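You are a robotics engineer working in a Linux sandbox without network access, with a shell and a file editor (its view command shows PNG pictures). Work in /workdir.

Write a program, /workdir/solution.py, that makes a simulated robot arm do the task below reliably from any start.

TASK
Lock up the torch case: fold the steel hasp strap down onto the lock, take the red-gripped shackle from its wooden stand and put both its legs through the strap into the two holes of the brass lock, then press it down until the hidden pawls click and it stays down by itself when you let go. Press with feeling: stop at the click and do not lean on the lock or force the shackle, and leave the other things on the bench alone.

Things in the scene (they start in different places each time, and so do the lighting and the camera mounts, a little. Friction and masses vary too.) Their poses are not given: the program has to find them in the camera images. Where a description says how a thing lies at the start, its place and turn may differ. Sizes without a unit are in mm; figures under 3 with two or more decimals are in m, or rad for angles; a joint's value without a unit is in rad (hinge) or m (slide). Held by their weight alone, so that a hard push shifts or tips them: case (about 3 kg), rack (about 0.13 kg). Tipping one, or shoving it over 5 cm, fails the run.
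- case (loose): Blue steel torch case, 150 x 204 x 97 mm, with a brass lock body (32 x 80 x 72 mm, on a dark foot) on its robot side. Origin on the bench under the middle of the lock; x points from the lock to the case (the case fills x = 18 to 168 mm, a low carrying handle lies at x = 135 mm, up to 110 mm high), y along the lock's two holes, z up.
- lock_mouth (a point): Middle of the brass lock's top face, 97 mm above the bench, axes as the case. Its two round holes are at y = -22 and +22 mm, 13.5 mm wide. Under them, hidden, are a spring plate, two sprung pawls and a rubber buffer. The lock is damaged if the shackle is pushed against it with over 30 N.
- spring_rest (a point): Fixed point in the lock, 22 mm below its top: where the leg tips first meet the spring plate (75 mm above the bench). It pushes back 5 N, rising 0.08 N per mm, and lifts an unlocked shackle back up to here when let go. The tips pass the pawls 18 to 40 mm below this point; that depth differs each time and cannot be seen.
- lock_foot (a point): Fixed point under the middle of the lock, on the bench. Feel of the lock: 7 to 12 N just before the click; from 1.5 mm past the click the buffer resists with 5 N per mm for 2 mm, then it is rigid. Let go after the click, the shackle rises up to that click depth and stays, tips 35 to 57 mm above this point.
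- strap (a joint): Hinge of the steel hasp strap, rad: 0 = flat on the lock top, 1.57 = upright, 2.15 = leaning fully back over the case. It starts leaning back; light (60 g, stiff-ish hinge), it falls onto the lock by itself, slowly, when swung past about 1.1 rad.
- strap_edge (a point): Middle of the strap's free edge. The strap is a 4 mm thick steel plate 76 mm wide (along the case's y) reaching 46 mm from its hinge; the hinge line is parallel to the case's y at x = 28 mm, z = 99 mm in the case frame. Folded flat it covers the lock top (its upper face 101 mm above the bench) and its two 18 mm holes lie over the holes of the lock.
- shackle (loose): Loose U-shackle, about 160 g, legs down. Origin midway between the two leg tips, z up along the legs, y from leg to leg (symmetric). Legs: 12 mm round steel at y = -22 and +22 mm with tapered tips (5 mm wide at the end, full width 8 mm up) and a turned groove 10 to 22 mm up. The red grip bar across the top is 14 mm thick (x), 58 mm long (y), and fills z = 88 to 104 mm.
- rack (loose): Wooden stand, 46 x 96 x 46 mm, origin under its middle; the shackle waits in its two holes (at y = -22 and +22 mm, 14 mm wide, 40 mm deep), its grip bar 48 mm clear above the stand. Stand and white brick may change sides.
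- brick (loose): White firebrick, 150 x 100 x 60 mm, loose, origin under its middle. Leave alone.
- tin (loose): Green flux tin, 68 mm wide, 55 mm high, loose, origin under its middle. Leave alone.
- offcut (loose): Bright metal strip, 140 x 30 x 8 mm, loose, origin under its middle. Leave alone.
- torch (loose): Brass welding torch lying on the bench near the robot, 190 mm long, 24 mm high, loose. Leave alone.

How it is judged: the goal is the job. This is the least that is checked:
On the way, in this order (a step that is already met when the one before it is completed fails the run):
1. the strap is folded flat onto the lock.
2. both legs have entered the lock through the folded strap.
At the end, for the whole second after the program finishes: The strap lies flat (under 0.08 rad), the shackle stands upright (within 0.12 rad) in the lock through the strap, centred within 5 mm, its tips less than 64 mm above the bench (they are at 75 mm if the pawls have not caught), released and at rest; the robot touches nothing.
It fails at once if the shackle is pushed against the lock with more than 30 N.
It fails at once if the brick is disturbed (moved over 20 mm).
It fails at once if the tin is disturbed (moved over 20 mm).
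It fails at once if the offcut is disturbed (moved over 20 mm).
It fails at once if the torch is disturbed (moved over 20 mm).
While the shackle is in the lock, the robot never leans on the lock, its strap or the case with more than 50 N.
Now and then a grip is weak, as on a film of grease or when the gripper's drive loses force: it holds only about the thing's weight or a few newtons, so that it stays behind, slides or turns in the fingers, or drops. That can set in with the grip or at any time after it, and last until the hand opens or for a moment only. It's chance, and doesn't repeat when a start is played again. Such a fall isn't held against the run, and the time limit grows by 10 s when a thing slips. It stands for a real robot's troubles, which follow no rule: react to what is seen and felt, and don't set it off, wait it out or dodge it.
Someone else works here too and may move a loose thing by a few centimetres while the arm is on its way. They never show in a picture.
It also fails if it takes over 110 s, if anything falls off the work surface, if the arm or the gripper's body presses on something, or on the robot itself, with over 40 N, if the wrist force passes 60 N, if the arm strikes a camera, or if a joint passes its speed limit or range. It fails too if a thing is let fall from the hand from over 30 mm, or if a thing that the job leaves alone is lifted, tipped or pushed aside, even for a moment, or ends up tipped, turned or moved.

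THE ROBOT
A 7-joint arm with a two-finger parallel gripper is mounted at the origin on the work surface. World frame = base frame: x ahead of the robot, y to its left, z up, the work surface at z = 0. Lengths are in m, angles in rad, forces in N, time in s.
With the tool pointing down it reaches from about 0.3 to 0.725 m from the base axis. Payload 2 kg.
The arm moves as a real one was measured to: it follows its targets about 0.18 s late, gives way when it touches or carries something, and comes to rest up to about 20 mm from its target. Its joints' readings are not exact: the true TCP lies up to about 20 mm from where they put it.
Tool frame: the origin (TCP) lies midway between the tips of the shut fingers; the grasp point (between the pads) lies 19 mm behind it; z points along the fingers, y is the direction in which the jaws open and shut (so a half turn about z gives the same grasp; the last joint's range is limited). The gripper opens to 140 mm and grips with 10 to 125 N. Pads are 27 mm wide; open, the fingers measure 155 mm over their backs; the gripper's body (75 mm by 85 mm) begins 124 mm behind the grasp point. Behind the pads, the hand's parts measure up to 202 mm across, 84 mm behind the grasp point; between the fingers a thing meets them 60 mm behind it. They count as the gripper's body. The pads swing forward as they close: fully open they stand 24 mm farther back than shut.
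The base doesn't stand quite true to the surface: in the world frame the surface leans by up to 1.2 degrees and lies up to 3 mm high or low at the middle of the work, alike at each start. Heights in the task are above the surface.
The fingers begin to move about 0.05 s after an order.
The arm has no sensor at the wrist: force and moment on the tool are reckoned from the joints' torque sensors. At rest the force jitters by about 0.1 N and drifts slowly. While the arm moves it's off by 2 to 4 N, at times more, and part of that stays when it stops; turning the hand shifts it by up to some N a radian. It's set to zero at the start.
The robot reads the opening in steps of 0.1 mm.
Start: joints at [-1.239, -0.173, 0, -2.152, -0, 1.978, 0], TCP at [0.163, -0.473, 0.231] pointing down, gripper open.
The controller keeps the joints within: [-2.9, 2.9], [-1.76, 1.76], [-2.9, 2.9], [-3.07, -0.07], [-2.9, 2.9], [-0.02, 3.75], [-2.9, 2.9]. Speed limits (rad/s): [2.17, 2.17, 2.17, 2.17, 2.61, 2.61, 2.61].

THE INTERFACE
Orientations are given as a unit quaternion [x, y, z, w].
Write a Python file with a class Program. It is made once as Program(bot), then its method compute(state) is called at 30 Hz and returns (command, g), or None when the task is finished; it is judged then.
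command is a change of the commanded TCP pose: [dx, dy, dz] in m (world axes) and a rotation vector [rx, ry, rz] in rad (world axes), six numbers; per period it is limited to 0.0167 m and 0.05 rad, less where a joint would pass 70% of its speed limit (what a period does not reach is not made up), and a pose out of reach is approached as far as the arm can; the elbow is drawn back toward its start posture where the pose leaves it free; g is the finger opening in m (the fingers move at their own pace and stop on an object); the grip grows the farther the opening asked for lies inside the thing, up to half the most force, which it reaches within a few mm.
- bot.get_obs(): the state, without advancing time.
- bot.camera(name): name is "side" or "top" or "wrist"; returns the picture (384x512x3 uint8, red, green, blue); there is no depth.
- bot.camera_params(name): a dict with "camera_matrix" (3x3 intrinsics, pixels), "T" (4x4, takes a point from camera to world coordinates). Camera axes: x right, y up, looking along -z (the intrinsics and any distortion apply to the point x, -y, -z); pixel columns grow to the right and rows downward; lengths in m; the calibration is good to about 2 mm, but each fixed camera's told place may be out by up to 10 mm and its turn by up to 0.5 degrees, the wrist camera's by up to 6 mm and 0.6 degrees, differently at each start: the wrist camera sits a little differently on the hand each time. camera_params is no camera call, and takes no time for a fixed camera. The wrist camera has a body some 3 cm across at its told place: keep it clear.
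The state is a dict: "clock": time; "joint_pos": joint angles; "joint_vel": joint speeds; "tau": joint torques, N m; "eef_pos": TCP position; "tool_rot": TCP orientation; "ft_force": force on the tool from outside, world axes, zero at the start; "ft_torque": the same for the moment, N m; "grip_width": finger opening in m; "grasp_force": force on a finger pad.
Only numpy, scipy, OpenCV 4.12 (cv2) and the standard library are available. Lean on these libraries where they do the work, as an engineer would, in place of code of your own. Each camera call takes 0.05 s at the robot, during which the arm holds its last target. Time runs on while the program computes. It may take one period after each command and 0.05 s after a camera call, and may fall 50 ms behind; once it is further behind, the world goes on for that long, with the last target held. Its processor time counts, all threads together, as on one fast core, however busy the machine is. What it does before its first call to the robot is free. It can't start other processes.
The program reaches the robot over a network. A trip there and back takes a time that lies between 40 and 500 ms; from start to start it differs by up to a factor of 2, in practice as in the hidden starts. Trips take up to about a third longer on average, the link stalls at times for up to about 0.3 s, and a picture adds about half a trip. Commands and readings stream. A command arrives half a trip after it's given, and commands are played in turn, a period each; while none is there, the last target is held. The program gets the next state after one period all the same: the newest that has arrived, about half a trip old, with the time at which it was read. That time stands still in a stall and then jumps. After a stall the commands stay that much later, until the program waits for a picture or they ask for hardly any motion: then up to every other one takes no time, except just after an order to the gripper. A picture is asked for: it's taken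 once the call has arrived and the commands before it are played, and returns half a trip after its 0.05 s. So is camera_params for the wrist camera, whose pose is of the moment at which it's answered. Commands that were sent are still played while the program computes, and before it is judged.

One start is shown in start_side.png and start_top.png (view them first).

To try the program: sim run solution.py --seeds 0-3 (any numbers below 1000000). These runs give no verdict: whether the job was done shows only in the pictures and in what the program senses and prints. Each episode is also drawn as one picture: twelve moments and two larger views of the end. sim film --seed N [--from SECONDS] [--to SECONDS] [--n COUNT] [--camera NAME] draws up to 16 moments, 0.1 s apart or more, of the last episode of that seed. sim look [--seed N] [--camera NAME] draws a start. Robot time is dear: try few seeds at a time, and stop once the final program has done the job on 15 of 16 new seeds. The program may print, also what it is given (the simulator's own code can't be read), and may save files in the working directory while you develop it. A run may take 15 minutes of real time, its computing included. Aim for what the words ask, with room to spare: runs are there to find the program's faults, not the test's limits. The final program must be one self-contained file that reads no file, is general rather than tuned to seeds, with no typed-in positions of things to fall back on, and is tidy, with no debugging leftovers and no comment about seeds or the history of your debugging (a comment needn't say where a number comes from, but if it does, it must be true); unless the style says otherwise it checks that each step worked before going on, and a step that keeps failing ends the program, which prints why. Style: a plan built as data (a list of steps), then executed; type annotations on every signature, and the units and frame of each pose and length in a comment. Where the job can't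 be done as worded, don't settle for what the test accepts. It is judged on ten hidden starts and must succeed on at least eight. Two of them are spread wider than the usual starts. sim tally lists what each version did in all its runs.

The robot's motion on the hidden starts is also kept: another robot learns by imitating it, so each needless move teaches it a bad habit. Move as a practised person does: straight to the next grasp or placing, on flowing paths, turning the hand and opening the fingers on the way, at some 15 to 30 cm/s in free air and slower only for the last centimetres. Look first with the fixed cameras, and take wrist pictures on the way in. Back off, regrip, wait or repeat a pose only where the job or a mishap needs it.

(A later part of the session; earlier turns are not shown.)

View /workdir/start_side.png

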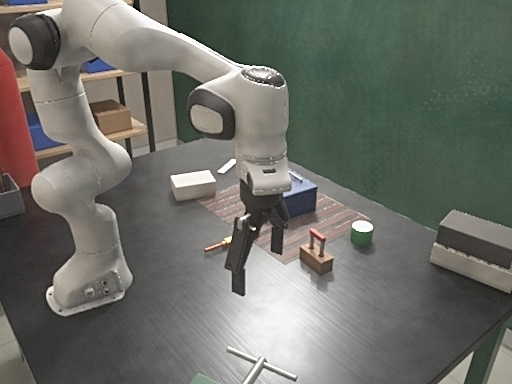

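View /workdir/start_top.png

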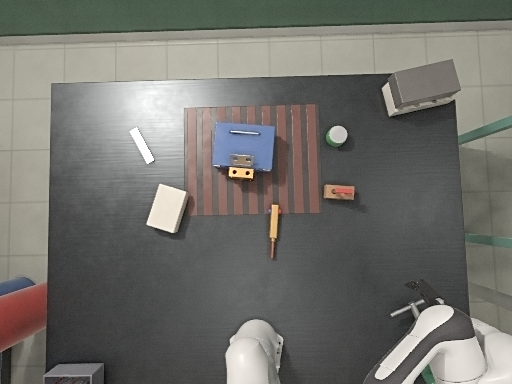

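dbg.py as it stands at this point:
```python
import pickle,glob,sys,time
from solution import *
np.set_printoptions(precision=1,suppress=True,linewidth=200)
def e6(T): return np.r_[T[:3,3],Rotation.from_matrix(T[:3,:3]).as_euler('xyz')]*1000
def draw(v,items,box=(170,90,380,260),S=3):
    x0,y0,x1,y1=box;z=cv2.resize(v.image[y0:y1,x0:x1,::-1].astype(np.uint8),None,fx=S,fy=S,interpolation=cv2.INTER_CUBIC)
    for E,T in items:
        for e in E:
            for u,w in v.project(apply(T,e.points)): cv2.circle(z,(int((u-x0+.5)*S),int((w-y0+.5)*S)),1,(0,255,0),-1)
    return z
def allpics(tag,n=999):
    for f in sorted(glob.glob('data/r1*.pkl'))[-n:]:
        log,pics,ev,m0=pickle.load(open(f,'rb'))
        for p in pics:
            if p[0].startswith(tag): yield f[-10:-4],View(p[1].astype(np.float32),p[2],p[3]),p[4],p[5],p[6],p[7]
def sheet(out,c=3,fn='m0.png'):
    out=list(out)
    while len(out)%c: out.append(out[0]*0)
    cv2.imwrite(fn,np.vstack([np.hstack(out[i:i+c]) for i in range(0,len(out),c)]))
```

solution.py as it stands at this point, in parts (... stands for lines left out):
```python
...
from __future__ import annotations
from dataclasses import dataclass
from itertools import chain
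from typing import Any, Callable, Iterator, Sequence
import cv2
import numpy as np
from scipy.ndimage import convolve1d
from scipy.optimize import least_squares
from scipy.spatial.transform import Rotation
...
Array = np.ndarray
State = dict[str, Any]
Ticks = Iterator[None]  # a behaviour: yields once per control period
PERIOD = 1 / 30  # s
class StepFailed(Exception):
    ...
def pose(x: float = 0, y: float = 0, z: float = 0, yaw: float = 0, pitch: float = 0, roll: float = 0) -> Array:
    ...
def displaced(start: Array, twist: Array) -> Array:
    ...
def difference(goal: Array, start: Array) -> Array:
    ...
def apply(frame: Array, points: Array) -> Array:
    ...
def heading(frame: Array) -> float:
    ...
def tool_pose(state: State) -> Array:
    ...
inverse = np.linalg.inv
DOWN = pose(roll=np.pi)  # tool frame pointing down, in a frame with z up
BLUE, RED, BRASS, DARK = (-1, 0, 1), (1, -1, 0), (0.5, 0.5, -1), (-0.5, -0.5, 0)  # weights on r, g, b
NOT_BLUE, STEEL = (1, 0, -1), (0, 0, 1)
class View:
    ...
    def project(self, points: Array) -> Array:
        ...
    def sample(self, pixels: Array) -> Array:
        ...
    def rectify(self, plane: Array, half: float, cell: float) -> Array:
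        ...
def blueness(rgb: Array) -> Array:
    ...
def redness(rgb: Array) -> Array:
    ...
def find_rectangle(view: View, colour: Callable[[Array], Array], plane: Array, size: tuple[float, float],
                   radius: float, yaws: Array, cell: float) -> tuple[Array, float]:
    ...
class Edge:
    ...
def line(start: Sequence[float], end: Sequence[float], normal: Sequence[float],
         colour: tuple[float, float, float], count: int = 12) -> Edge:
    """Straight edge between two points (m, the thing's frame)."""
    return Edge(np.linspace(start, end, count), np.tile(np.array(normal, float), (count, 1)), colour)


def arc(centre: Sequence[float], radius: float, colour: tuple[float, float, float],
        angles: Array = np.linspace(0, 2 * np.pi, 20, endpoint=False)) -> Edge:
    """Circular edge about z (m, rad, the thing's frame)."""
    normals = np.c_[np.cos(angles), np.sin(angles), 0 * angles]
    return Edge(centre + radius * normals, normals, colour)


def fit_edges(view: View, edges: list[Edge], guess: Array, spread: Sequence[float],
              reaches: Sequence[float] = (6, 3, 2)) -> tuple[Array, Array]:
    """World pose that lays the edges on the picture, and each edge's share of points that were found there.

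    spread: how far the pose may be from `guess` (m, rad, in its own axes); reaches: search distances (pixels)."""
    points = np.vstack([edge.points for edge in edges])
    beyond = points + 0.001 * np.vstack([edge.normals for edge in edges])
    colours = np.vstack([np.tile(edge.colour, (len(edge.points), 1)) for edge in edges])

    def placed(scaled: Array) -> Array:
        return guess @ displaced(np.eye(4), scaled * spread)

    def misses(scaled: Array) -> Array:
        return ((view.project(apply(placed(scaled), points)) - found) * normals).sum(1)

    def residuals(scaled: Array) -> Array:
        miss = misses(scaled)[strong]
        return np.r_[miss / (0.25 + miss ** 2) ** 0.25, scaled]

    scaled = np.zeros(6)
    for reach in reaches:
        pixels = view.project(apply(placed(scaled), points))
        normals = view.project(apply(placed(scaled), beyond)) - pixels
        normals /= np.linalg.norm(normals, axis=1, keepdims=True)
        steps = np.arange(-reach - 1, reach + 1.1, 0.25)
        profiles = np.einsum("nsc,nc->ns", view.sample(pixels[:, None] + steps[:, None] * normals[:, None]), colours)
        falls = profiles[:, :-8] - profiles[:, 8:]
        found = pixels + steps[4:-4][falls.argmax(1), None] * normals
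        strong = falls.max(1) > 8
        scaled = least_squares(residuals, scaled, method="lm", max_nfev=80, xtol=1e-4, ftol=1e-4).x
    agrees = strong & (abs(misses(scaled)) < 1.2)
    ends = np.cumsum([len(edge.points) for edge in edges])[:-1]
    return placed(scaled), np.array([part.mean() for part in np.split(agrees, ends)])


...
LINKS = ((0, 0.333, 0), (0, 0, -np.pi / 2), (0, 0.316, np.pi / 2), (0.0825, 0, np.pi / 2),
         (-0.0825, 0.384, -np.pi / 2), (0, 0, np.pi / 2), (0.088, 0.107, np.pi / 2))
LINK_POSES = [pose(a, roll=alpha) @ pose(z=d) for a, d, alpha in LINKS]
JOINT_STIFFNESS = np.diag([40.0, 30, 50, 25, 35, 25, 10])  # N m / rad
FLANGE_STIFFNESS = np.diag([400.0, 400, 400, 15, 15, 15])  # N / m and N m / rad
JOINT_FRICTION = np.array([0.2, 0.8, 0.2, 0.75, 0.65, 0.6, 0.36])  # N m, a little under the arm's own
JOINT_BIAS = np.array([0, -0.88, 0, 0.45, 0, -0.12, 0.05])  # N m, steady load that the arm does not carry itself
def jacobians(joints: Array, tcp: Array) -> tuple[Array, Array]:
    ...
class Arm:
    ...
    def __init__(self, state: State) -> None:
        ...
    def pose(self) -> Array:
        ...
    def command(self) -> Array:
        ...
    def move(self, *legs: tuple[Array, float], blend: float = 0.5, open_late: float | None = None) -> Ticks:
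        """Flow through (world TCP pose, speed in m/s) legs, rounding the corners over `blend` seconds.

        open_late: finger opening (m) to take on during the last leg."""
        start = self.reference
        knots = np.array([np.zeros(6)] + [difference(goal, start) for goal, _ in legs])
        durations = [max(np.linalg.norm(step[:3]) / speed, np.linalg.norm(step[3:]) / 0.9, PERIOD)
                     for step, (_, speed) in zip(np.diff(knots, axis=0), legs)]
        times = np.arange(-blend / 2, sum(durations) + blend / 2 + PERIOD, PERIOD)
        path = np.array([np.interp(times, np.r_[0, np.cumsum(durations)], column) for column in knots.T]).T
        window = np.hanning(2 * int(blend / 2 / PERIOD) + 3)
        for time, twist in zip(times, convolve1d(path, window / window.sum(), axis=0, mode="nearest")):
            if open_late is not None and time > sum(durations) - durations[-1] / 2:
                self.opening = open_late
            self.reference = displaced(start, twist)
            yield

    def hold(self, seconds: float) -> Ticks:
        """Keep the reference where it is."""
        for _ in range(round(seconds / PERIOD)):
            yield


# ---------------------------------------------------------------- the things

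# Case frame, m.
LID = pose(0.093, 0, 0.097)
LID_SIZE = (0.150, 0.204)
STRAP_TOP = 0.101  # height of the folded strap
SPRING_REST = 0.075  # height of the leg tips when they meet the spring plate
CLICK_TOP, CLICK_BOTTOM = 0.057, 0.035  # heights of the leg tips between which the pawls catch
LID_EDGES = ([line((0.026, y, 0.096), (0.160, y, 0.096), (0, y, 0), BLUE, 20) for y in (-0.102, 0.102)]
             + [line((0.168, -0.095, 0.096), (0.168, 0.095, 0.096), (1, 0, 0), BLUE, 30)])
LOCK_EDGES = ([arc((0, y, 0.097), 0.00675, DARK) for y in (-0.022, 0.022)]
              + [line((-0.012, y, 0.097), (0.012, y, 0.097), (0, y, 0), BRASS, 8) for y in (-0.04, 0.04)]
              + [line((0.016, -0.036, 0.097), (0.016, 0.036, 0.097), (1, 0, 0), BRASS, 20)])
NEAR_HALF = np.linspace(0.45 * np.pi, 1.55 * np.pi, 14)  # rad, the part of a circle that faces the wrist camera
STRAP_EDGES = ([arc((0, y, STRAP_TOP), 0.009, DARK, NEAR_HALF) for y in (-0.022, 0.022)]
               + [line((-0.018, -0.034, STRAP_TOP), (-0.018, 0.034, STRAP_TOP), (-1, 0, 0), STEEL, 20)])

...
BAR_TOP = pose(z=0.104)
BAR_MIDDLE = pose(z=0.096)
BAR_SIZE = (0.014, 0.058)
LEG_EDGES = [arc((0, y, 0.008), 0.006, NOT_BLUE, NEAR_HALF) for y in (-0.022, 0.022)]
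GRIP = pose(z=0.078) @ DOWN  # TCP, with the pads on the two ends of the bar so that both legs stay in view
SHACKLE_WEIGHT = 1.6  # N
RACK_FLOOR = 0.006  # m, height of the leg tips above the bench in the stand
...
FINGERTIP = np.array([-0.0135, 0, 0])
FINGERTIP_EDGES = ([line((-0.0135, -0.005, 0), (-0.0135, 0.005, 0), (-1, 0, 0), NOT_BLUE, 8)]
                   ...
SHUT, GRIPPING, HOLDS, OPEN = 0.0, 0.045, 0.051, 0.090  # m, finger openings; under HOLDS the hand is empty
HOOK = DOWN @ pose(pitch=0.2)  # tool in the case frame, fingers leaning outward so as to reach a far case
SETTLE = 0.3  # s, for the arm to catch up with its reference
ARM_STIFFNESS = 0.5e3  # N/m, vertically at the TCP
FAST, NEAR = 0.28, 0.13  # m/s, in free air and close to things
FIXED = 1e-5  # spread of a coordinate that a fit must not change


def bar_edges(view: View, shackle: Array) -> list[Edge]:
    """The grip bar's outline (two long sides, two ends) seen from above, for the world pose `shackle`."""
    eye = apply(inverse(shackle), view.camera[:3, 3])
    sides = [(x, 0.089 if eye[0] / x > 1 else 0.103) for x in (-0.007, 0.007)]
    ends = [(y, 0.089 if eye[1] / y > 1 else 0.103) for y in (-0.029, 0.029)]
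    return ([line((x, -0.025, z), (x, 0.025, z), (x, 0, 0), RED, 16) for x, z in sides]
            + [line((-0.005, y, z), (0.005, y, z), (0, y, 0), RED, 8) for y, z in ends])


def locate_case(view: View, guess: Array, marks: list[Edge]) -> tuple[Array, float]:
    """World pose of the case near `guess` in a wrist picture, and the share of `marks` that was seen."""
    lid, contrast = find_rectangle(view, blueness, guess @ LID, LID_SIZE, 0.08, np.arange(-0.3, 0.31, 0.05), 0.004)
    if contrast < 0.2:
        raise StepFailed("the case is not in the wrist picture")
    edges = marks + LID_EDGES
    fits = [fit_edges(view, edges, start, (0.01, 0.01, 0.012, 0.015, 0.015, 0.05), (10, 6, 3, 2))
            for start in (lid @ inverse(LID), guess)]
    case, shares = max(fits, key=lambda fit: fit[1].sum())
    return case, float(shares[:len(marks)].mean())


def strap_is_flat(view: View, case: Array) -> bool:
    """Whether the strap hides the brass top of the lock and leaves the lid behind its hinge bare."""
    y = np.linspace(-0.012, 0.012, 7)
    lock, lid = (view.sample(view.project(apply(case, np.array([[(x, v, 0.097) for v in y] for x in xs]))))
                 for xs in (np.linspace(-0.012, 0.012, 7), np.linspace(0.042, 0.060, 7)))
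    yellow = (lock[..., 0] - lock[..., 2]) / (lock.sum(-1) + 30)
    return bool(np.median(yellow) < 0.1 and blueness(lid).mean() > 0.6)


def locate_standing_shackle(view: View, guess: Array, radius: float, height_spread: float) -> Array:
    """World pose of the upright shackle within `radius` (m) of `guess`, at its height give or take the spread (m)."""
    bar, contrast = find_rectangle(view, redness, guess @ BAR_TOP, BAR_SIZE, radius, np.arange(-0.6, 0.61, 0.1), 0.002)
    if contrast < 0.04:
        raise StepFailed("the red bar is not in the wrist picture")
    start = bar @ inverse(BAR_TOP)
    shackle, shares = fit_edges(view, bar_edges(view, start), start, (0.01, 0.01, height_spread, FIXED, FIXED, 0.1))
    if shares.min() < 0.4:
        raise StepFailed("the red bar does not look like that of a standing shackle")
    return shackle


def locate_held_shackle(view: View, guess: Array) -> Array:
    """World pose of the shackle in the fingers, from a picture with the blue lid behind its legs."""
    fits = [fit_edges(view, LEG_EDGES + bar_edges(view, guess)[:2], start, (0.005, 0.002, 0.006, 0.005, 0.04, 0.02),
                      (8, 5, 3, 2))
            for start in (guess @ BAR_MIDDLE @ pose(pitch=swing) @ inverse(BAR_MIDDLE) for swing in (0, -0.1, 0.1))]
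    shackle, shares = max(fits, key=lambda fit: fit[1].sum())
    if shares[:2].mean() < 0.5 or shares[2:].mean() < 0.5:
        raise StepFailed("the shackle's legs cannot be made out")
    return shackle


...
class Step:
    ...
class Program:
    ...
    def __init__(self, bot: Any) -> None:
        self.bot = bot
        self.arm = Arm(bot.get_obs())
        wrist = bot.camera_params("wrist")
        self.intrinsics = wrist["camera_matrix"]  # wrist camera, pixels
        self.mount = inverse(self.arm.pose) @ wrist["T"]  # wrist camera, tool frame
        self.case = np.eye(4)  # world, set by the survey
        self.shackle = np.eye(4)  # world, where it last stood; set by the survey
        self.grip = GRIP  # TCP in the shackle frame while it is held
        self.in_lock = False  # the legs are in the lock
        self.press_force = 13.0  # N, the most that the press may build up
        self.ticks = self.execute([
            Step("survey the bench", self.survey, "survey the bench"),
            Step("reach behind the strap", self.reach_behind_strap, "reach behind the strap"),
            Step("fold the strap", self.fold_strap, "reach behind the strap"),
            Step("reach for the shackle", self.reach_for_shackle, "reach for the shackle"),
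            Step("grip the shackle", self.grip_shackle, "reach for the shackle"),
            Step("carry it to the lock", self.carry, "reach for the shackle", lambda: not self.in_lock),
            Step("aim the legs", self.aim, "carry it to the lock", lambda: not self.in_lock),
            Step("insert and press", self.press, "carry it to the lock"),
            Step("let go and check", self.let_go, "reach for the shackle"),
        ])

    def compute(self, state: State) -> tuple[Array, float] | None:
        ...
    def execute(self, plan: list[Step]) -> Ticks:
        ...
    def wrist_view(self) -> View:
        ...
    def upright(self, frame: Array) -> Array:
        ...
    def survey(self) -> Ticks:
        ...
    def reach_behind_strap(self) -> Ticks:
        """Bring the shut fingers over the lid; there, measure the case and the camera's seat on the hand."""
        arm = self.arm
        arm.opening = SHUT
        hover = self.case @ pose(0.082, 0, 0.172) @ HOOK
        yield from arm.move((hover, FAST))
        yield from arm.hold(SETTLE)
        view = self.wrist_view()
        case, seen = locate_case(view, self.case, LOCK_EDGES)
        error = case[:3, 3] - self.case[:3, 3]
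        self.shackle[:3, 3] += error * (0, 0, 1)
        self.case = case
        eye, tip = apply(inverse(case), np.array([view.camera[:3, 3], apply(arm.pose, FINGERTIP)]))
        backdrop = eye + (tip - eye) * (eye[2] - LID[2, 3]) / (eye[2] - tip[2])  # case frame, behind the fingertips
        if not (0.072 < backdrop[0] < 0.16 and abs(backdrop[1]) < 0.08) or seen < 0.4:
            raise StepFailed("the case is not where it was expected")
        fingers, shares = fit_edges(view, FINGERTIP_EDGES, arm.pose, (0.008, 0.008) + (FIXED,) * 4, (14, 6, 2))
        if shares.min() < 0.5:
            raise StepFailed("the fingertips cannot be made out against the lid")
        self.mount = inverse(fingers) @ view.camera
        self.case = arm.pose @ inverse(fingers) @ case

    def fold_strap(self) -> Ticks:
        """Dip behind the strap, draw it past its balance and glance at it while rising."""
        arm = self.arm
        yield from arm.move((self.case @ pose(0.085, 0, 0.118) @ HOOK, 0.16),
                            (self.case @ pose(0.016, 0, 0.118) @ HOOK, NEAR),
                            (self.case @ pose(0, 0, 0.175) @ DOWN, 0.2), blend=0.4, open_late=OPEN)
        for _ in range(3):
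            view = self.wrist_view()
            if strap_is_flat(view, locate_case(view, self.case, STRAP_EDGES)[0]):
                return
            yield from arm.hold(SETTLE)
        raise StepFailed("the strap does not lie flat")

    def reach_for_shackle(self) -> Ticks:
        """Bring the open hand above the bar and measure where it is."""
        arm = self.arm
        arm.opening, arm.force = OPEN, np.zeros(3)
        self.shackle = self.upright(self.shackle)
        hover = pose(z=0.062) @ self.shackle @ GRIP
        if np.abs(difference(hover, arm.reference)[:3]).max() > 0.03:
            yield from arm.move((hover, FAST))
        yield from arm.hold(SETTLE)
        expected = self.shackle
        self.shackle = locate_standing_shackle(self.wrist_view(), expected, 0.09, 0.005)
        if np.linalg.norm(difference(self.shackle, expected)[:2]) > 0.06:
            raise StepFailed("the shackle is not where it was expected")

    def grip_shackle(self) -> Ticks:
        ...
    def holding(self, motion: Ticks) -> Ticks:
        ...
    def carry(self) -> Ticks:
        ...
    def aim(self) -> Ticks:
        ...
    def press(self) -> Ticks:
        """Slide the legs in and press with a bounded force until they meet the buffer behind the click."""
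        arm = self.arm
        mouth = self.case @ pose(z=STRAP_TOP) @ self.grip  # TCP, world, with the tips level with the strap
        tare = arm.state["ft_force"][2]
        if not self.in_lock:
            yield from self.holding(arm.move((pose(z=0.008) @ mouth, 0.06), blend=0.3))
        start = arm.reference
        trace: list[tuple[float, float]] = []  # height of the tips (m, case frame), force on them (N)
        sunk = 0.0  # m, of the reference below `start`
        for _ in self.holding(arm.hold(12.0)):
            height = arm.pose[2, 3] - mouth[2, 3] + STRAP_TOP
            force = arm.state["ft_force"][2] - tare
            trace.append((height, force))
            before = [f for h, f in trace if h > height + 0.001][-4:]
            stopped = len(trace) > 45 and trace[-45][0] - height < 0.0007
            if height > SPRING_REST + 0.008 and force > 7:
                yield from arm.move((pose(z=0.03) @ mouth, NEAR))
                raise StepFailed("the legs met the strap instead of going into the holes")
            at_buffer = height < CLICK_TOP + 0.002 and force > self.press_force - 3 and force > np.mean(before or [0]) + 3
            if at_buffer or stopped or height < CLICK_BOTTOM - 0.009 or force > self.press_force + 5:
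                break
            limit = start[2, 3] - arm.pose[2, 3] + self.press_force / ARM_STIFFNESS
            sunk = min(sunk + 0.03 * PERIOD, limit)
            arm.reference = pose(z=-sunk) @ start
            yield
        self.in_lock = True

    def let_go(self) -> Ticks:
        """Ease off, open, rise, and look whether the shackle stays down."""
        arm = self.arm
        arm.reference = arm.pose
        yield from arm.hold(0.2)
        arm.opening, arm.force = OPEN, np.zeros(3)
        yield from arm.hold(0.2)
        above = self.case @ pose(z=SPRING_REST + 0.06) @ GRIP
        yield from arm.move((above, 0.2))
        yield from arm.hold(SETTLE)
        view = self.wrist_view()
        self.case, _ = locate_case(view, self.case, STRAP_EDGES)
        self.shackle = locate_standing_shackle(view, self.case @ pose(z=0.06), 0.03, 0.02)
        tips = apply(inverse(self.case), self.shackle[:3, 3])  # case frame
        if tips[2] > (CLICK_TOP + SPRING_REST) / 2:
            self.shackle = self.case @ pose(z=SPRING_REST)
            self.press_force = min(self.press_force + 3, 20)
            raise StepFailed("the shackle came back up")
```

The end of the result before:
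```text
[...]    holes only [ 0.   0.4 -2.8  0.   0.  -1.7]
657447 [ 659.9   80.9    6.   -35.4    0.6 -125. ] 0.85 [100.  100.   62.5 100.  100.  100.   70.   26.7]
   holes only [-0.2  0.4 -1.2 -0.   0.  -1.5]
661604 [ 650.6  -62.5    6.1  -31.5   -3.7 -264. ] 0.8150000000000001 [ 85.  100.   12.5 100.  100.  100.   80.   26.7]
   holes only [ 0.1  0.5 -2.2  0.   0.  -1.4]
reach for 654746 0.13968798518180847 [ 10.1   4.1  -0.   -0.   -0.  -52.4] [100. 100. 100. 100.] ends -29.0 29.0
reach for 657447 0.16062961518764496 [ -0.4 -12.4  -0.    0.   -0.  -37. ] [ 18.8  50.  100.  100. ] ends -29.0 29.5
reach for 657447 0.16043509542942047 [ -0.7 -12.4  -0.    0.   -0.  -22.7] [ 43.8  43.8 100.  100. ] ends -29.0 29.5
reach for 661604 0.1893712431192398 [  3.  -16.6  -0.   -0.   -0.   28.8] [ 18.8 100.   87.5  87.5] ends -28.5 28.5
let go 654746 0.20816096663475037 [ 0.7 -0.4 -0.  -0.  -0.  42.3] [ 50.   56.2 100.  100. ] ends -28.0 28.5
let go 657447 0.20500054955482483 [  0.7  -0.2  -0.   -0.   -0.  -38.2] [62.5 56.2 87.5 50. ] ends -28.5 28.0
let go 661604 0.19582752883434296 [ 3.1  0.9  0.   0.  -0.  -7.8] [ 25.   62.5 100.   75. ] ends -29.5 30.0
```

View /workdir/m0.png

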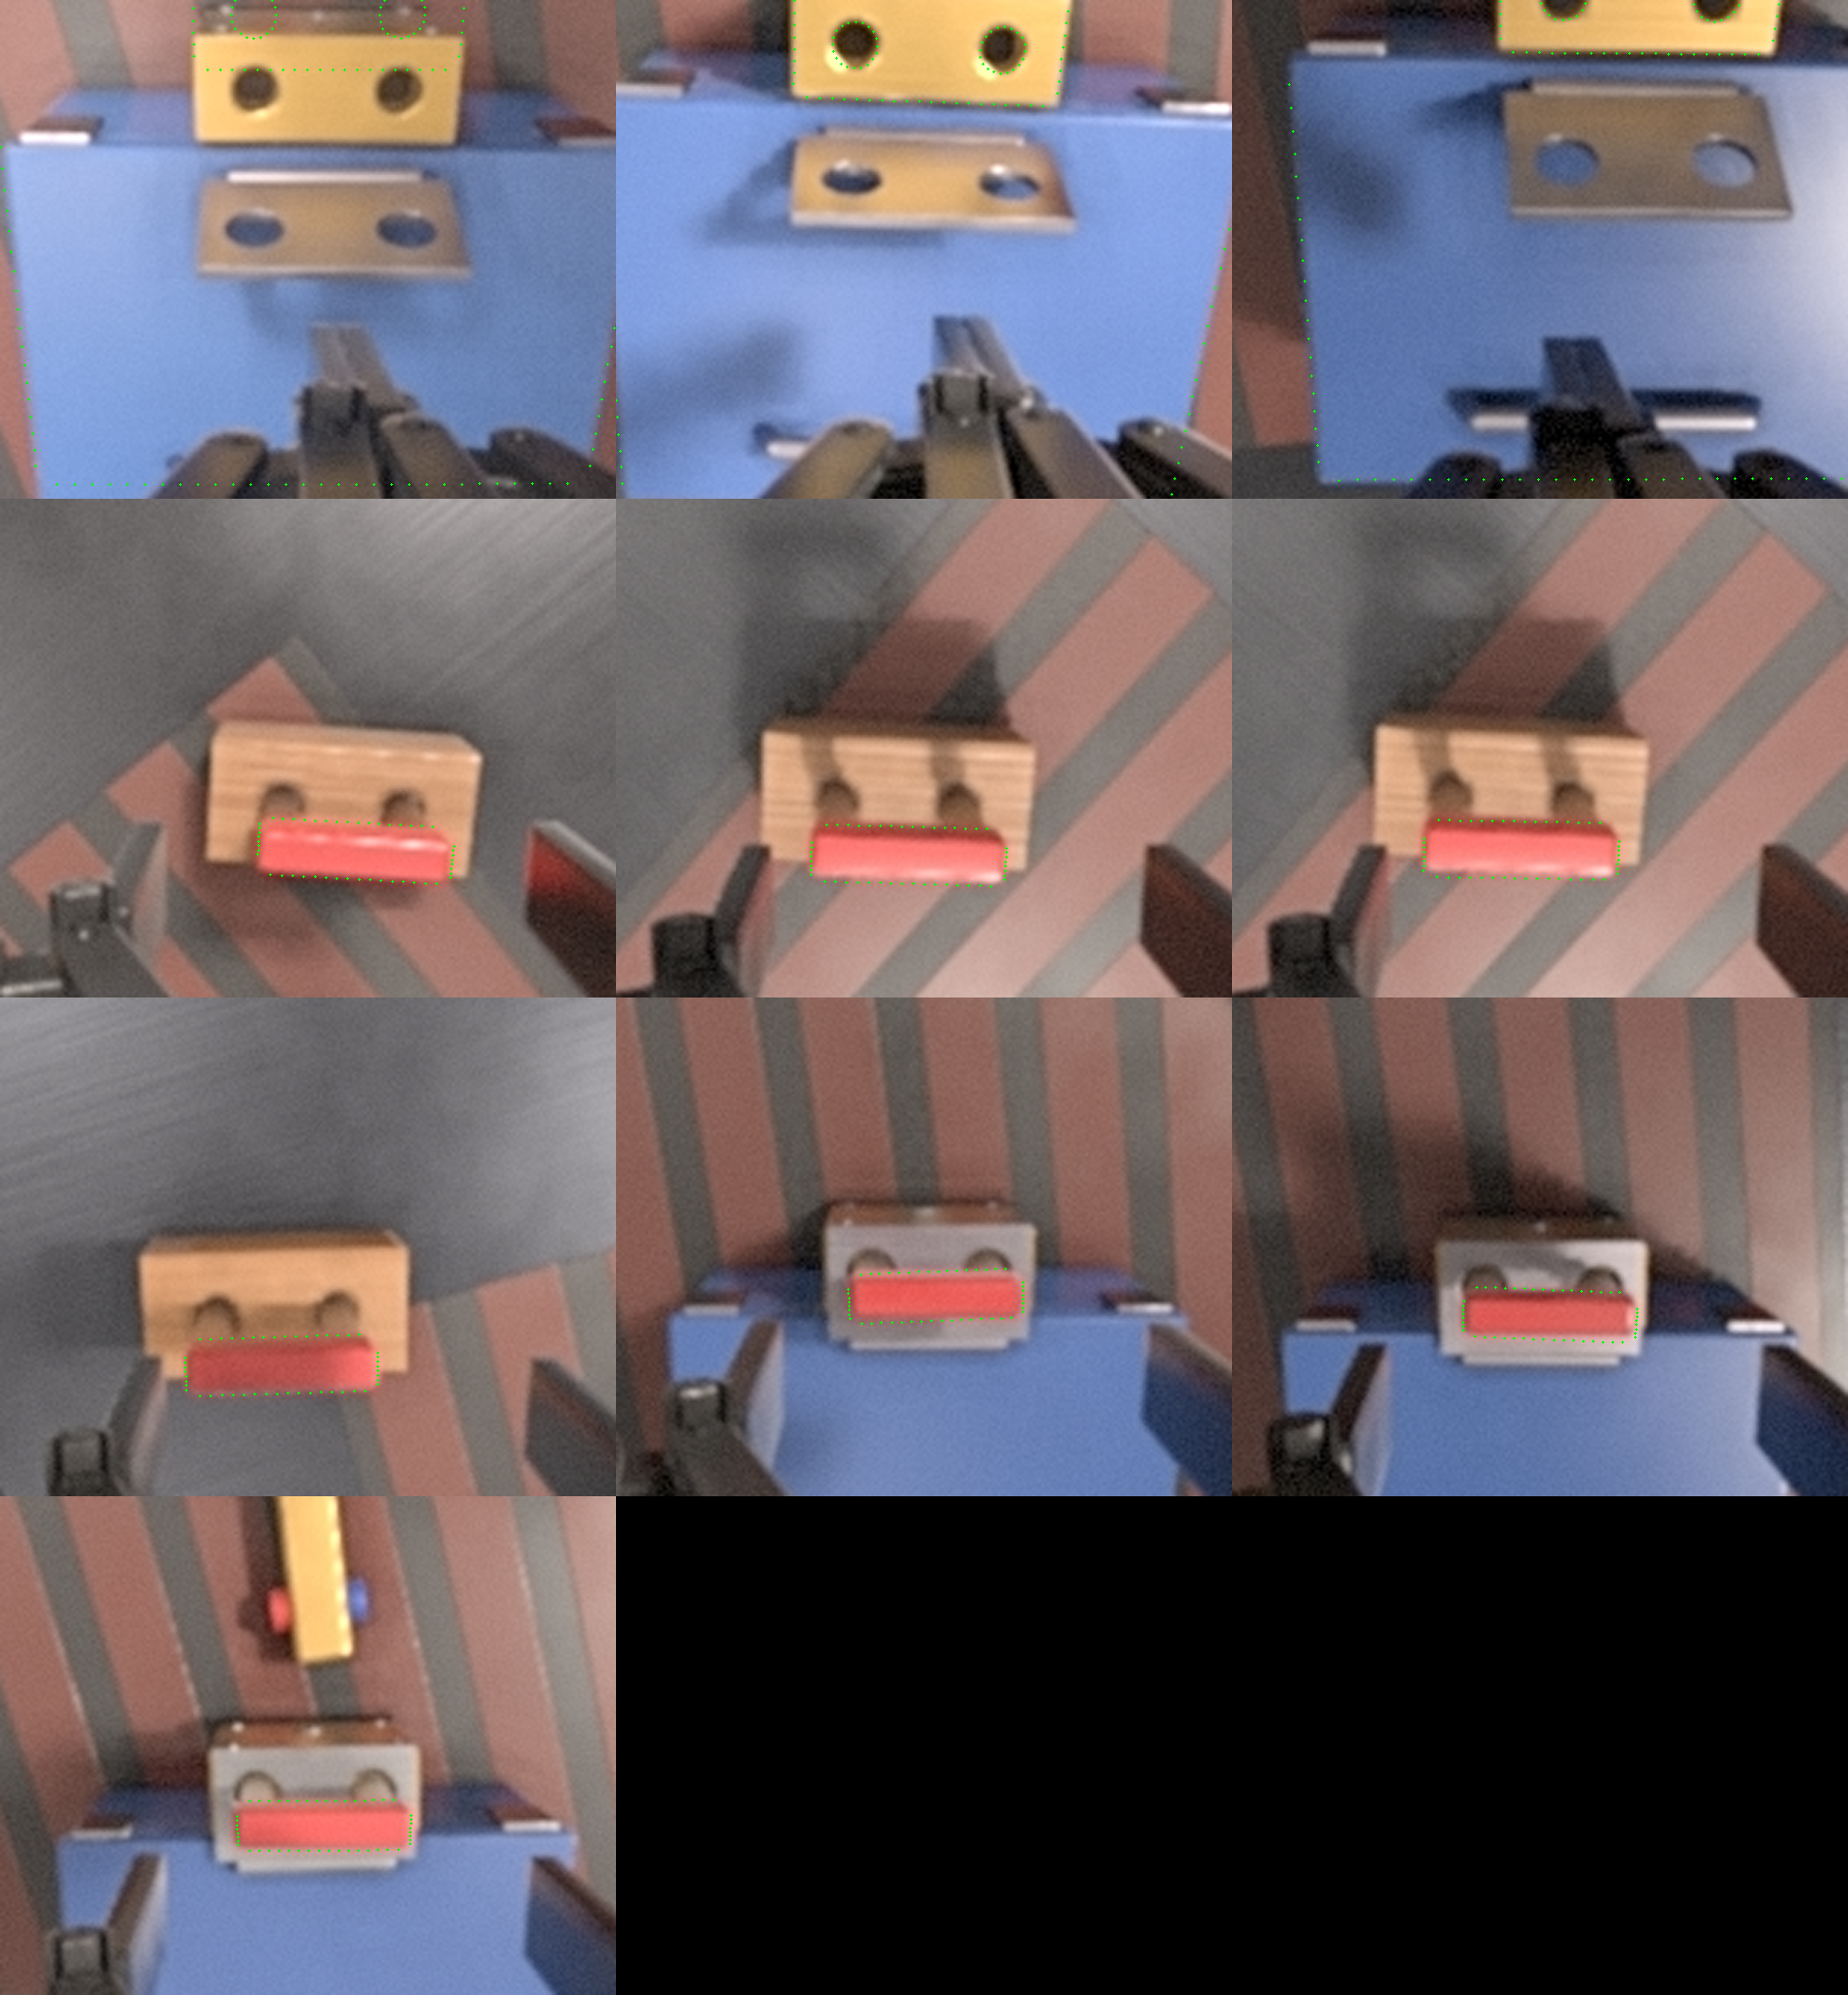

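```bash
cd /workdir; cat > ed.py <<'E'
def edit(pairs,fn='solution.py'):
    s=open(fn).read()
    for a,b in pairs:
        if isinstance(a,tuple):
            i=s.index(a[0]);j=s.index(a[1],i);s=s[:i]+b+s[j:]
        else:
            assert s.count(a)==1,(s.count(a),a);s=s.replace(a,b)
    open(fn,'w').write(s)
E
python3 - <<'E'
from ed import edit
edit([
(('def fit_edges(','def fit_edges('),'''def stacked(edges: list[Edge]) -> tuple[Array, Array, Array]:
    """The edges' points (m), normals and colours, one row per point."""
    return (np.vstack([edge.points for edge in edges]), np.vstack([edge.normals for edge in edges]),
            np.vstack([np.tile(edge.colour, (len(edge.points), 1)) for edge in edges]))


def best_placing(view: View, edges: list[Edge], candidates: list[Array]) -> Array:
    """The one of the candidate world poses at which the edges have the most contrast."""
    points, normals, colours = stacked(edges)
    inside, outside = (view.sample(view.project(np.array([apply(at, points + side * normals) for at in candidates])))
                       for side in (-0.002, 0.002))
    return candidates[np.clip(((inside - outside) * colours).sum(-1), -60, 60).mean(1).argmax()]


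'''),
(('    points = np.vstack([edge.points for edge in edges])\n    beyond','    def placed'),'''    points, outward, colours = stacked(edges)
    beyond = points + 0.001 * outward

'''),
('(abs(misses(scaled)) < 1.2)','(abs(misses(scaled)) < 1.5)'),
(('LID_EDGES = (','LOCK_EDGES = '),'''LID_SIDES = [line((0.026, y, 0.096), (0.160, y, 0.096), (0, y, 0), BLUE, 20) for y in (-0.1025, 0.1025)]
LID_BACK = [line((0.168, -0.095, 0.096), (0.168, 0.095, 0.096), (1, 0, 0), BLUE, 30)]
'''),
('return Edge(np.linspace(start, end, count), np.tile(np.array(normal, float), (count, 1)), colour)','return Edge(np.linspace(start, end, count), np.tile(normal / np.linalg.norm(normal), (count, 1)), colour)'),
(('def bar_edges','def locate_standing'),'''def bar_edges(view: View, shackle: Array) -> list[Edge]:
    """The rounded grip bar's outline (two long sides, two ends) seen from above, for the world pose `shackle`."""
    eye = apply(inverse(shackle), view.camera[:3, 3])
    sides = [(x, 0.091 if eye[0] / x > 1 else 0.102) for x in (-0.0065, 0.0065)]
    ends = [(y, 0.091 if eye[1] / y > 1 else 0.102) for y in (-0.0287, 0.0287)]
    return ([line((x, -0.024, z), (x, 0.024, z), (x, 0, 0), RED, 16) for x, z in sides]
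            + [line((-0.004, y, z), (0.004, y, z), (0, y, 0), RED, 8) for y, z in ends])


def locate_case(view: View, guess: Array, marks: list[Edge], tilt_spread: float = 0.002) -> tuple[Array, float]:
    """World pose of the case near `guess` in a wrist picture, and the share of `marks` that was seen."""
    lid, contrast = find_rectangle(view, blueness, guess @ LID, LID_SIZE, 0.08, np.arange(-0.3, 0.31, 0.05), 0.004)
    if contrast < 0.2:
        raise StepFailed("the case is not in the wrist picture")
    case, _ = fit_edges(view, LID_SIDES, lid @ inverse(LID), (FIXED, 0.01, 0.012, FIXED, FIXED, 0.05), (10, 4))
    case = best_placing(view, marks, [case @ pose(x) for x in np.arange(-0.03, 0.05, 0.001)])
    case, shares = fit_edges(view, marks + LID_SIDES + LID_BACK, case, (0.01, 0.01, 0.01, tilt_spread, tilt_spread, 0.05),
                             (4, 3, 2))
    return case, float(shares[:len(marks)].mean())


def strap_is_flat(view: View, case: Array) -> bool:
    """Whether the strap hides the brass top of the lock and leaves the lid behind its hinge bare."""
    ys = np.linspace(-0.01, 0.01, 7)
    lock, lid = (view.sample(view.project(apply(case, np.array([[(x, y, LID[2, 3]) for y in ys] for x in xs]))))
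                 for xs in (np.linspace(-0.01, 0.012, 7), np.linspace(0.042, 0.060, 7)))
    yellow = (lock[..., 0] - lock[..., 2]) / (lock.sum(-1) + 30)
    return bool(yellow.mean(1).max() < 0.1 and blueness(lid).mean() > 0.6)


'''),
('    if shares.min() < 0.4:\n        raise StepFailed("the red bar does','    if min(shares[:2].mean(), shares[2:].mean()) < 0.5:\n        raise StepFailed("the red bar does'),
(('    fits = [fit_edges(view, LEG_EDGES','    if shares[:2].mean() < 0.5 or'),'''    bar = bar_edges(view, guess)[:2]
    slid = best_placing(view, bar, [guess @ pose(z=z) for z in np.arange(-0.024, 0.005, 0.002)])
    start = slid if difference(slid, guess)[2] < -0.012 else guess
    start = best_placing(view, LEG_EDGES, [start @ BAR_MIDDLE @ pose(pitch=swing) @ inverse(BAR_MIDDLE)
                                           for swing in np.arange(-0.15, 0.2, 0.01)])
    shackle, shares = fit_edges(view, LEG_EDGES + bar, start, (0.005, 0.002, 0.004, 0.005, 0.04, 0.02))
'''),
('locate_case(view, self.case, LOCK_EDGES)','locate_case(view, self.case, LOCK_EDGES, 0.015)'),
('''        arm = self.arm
        yield from arm.move((self.case @ pose(0.085''','''        arm = self.arm
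        toward_shackle = np.clip(apply(inverse(self.case), self.shackle[:3, 3])[1], -0.04, 0.04)  # m, case's y
        yield from arm.move((self.case @ pose(0.085'''),
('''(self.case @ pose(0, 0, 0.175) @ DOWN, 0.2), blend=0.4, open_late=OPEN)''','''(self.case @ pose(0.008, 0, 0.160) @ DOWN, NEAR),
                            (self.case @ pose(0.008, toward_shackle, 0.180) @ DOWN, NEAR), blend=0.4, open_late=OPEN)'''),
('if open_late is not None and time > sum(durations) - durations[-1] / 2:','if open_late is not None and time > sum(durations[:-1]):'),
('height < CLICK_TOP + 0.002','height < CLICK_TOP + 0.007'),
('CLICK_BOTTOM - 0.009','CLICK_BOTTOM - 0.012'),
('''        self.shackle = locate_standing_shackle(view, self.case @ pose(z=0.06), 0.03, 0.02)
''','''        self.shackle = self.case @ pose(z=0.06)
        self.shackle = locate_standing_shackle(view, self.shackle, 0.03, 0.02)
'''),
('expected, 0.09, 0.005)','expected, 0.09, 0.02 if self.in_lock else 0.004)'),
])
E
cat > t9.py <<'E'
from dbg import *
out=[]
for tag in ('reach behind','fold','carry','aim','let go'):
  for f,v,tool,case,sh,g in allpics(tag):
    M=LOCK_EDGES if tag=='reach behind' else STRAP_EDGES
    t=time.time();c,seen=locate_case(v,case,M,.015 if tag=='reach behind' else .002);t=time.time()-t
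    print(tag,f,e6(c),round(seen,2),strap_is_flat(v,c),round(t,3),end=' ')
    if tag=='carry':
        s=locate_held_shackle(v,tool@inverse(GRIP));print(e6(GRIP@inverse(tool)@s),end='');out.append(draw(v,[(LEG_EDGES+bar_edges(v,s)[:2],s),(M,c)]))
    if tag=='aim': out.append(draw(v,[(M+LID_SIDES,c)]))
    if tag=='let go':
        s=locate_standing_shackle(v,c@pose(z=.06),.03,.02);print(e6(inverse(c)@s),end='')
    print()
sheet(out)
E
python3 t9.py
```

View /workdir/m0.png

```text
reach behind 618990 [ 555.9   -9.5   -0.7  -23.4   -3.7 -254.8] 1.0 False 0.126 
reach behind 618990 [ 556.3  -10.5   -0.6  -27.2   -9.4 -256. ] 1.0 False 0.125 
reach behind 618990 [ 556.2  -10.9   -0.6  -29.2   -7.1 -256.6] 1.0 False 0.113 
reach behind 654746 [ 623.5   13.2    0.4  -29.1   -6.9 -146. ] 0.98 False 0.113 
reach behind 657447 [ 660.1   81.2    4.7  -34.1    1.2 -125.7] 0.97 False 0.118 
reach behind 661604 [ 651.4  -62.8    4.6  -34.3   -8.1 -263.6] 0.82 False 0.118 
fold 654746 [ 650.4   53.4  -11.6  -26.2   -4.3 -231.2] 0.4 True 0.144 
fold 657447 [ 677.8  127.2  -36.5  -35.6    0.1 -163.6] 0.4 False 0.146 
fold 661604 [ 673.5  -23.9  -50.2  -31.2   -3.3 -289.5] 0.53 False 0.173 
carry 654746 [ 633.5    8.5    1.6  -26.    -2.7 -138.8] 0.76 True 0.123 [-4.2  3.2  2.1  0.3  1.5 -7.4]
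carry 657447 [ 664.7   83.     5.1  -36.    -2.2 -167.9] 0.92 False 0.137 [ -4.3  -1.6   9.4  -0.2   8.6 -15.2]
carry 661604 [ 653.3  -62.1   -0.   -32.2   -5.3 -276.6] 0.81 False 0.193 [-3.1  0.9  7.2  0.  14.4  0.5]
aim 654746 [ 625.3   10.4    2.1  -27.    -3.3 -151.7] 0.88 False 0.18 
aim 657447 [701.6 149.1  -1.7 -35.2   5.3   3.1] 0.43 False 0.245 
aim 661604 [ 644.6  -64.1    2.9  -32.    -5.4 -278.9] 0.81 False 0.193 
let go 654746 [668.9  41.7  -4.7 -33.4  -9.2 -38.6] 0.35 True 0.207 
Traceback (most recent call last):
  File "/workdir/t9.py", line 12, in <module>
    s=locate_standing_shackle(v,c@pose(z=.06),.03,.02);print(e6(inverse(c)@s),end='')
  File "/workdir/solution.py", line 353, in locate_standing_shackle
    raise StepFailed("the red bar is not in the wrist picture")
solution.StepFailed: the red bar is not in the wrist picture
```

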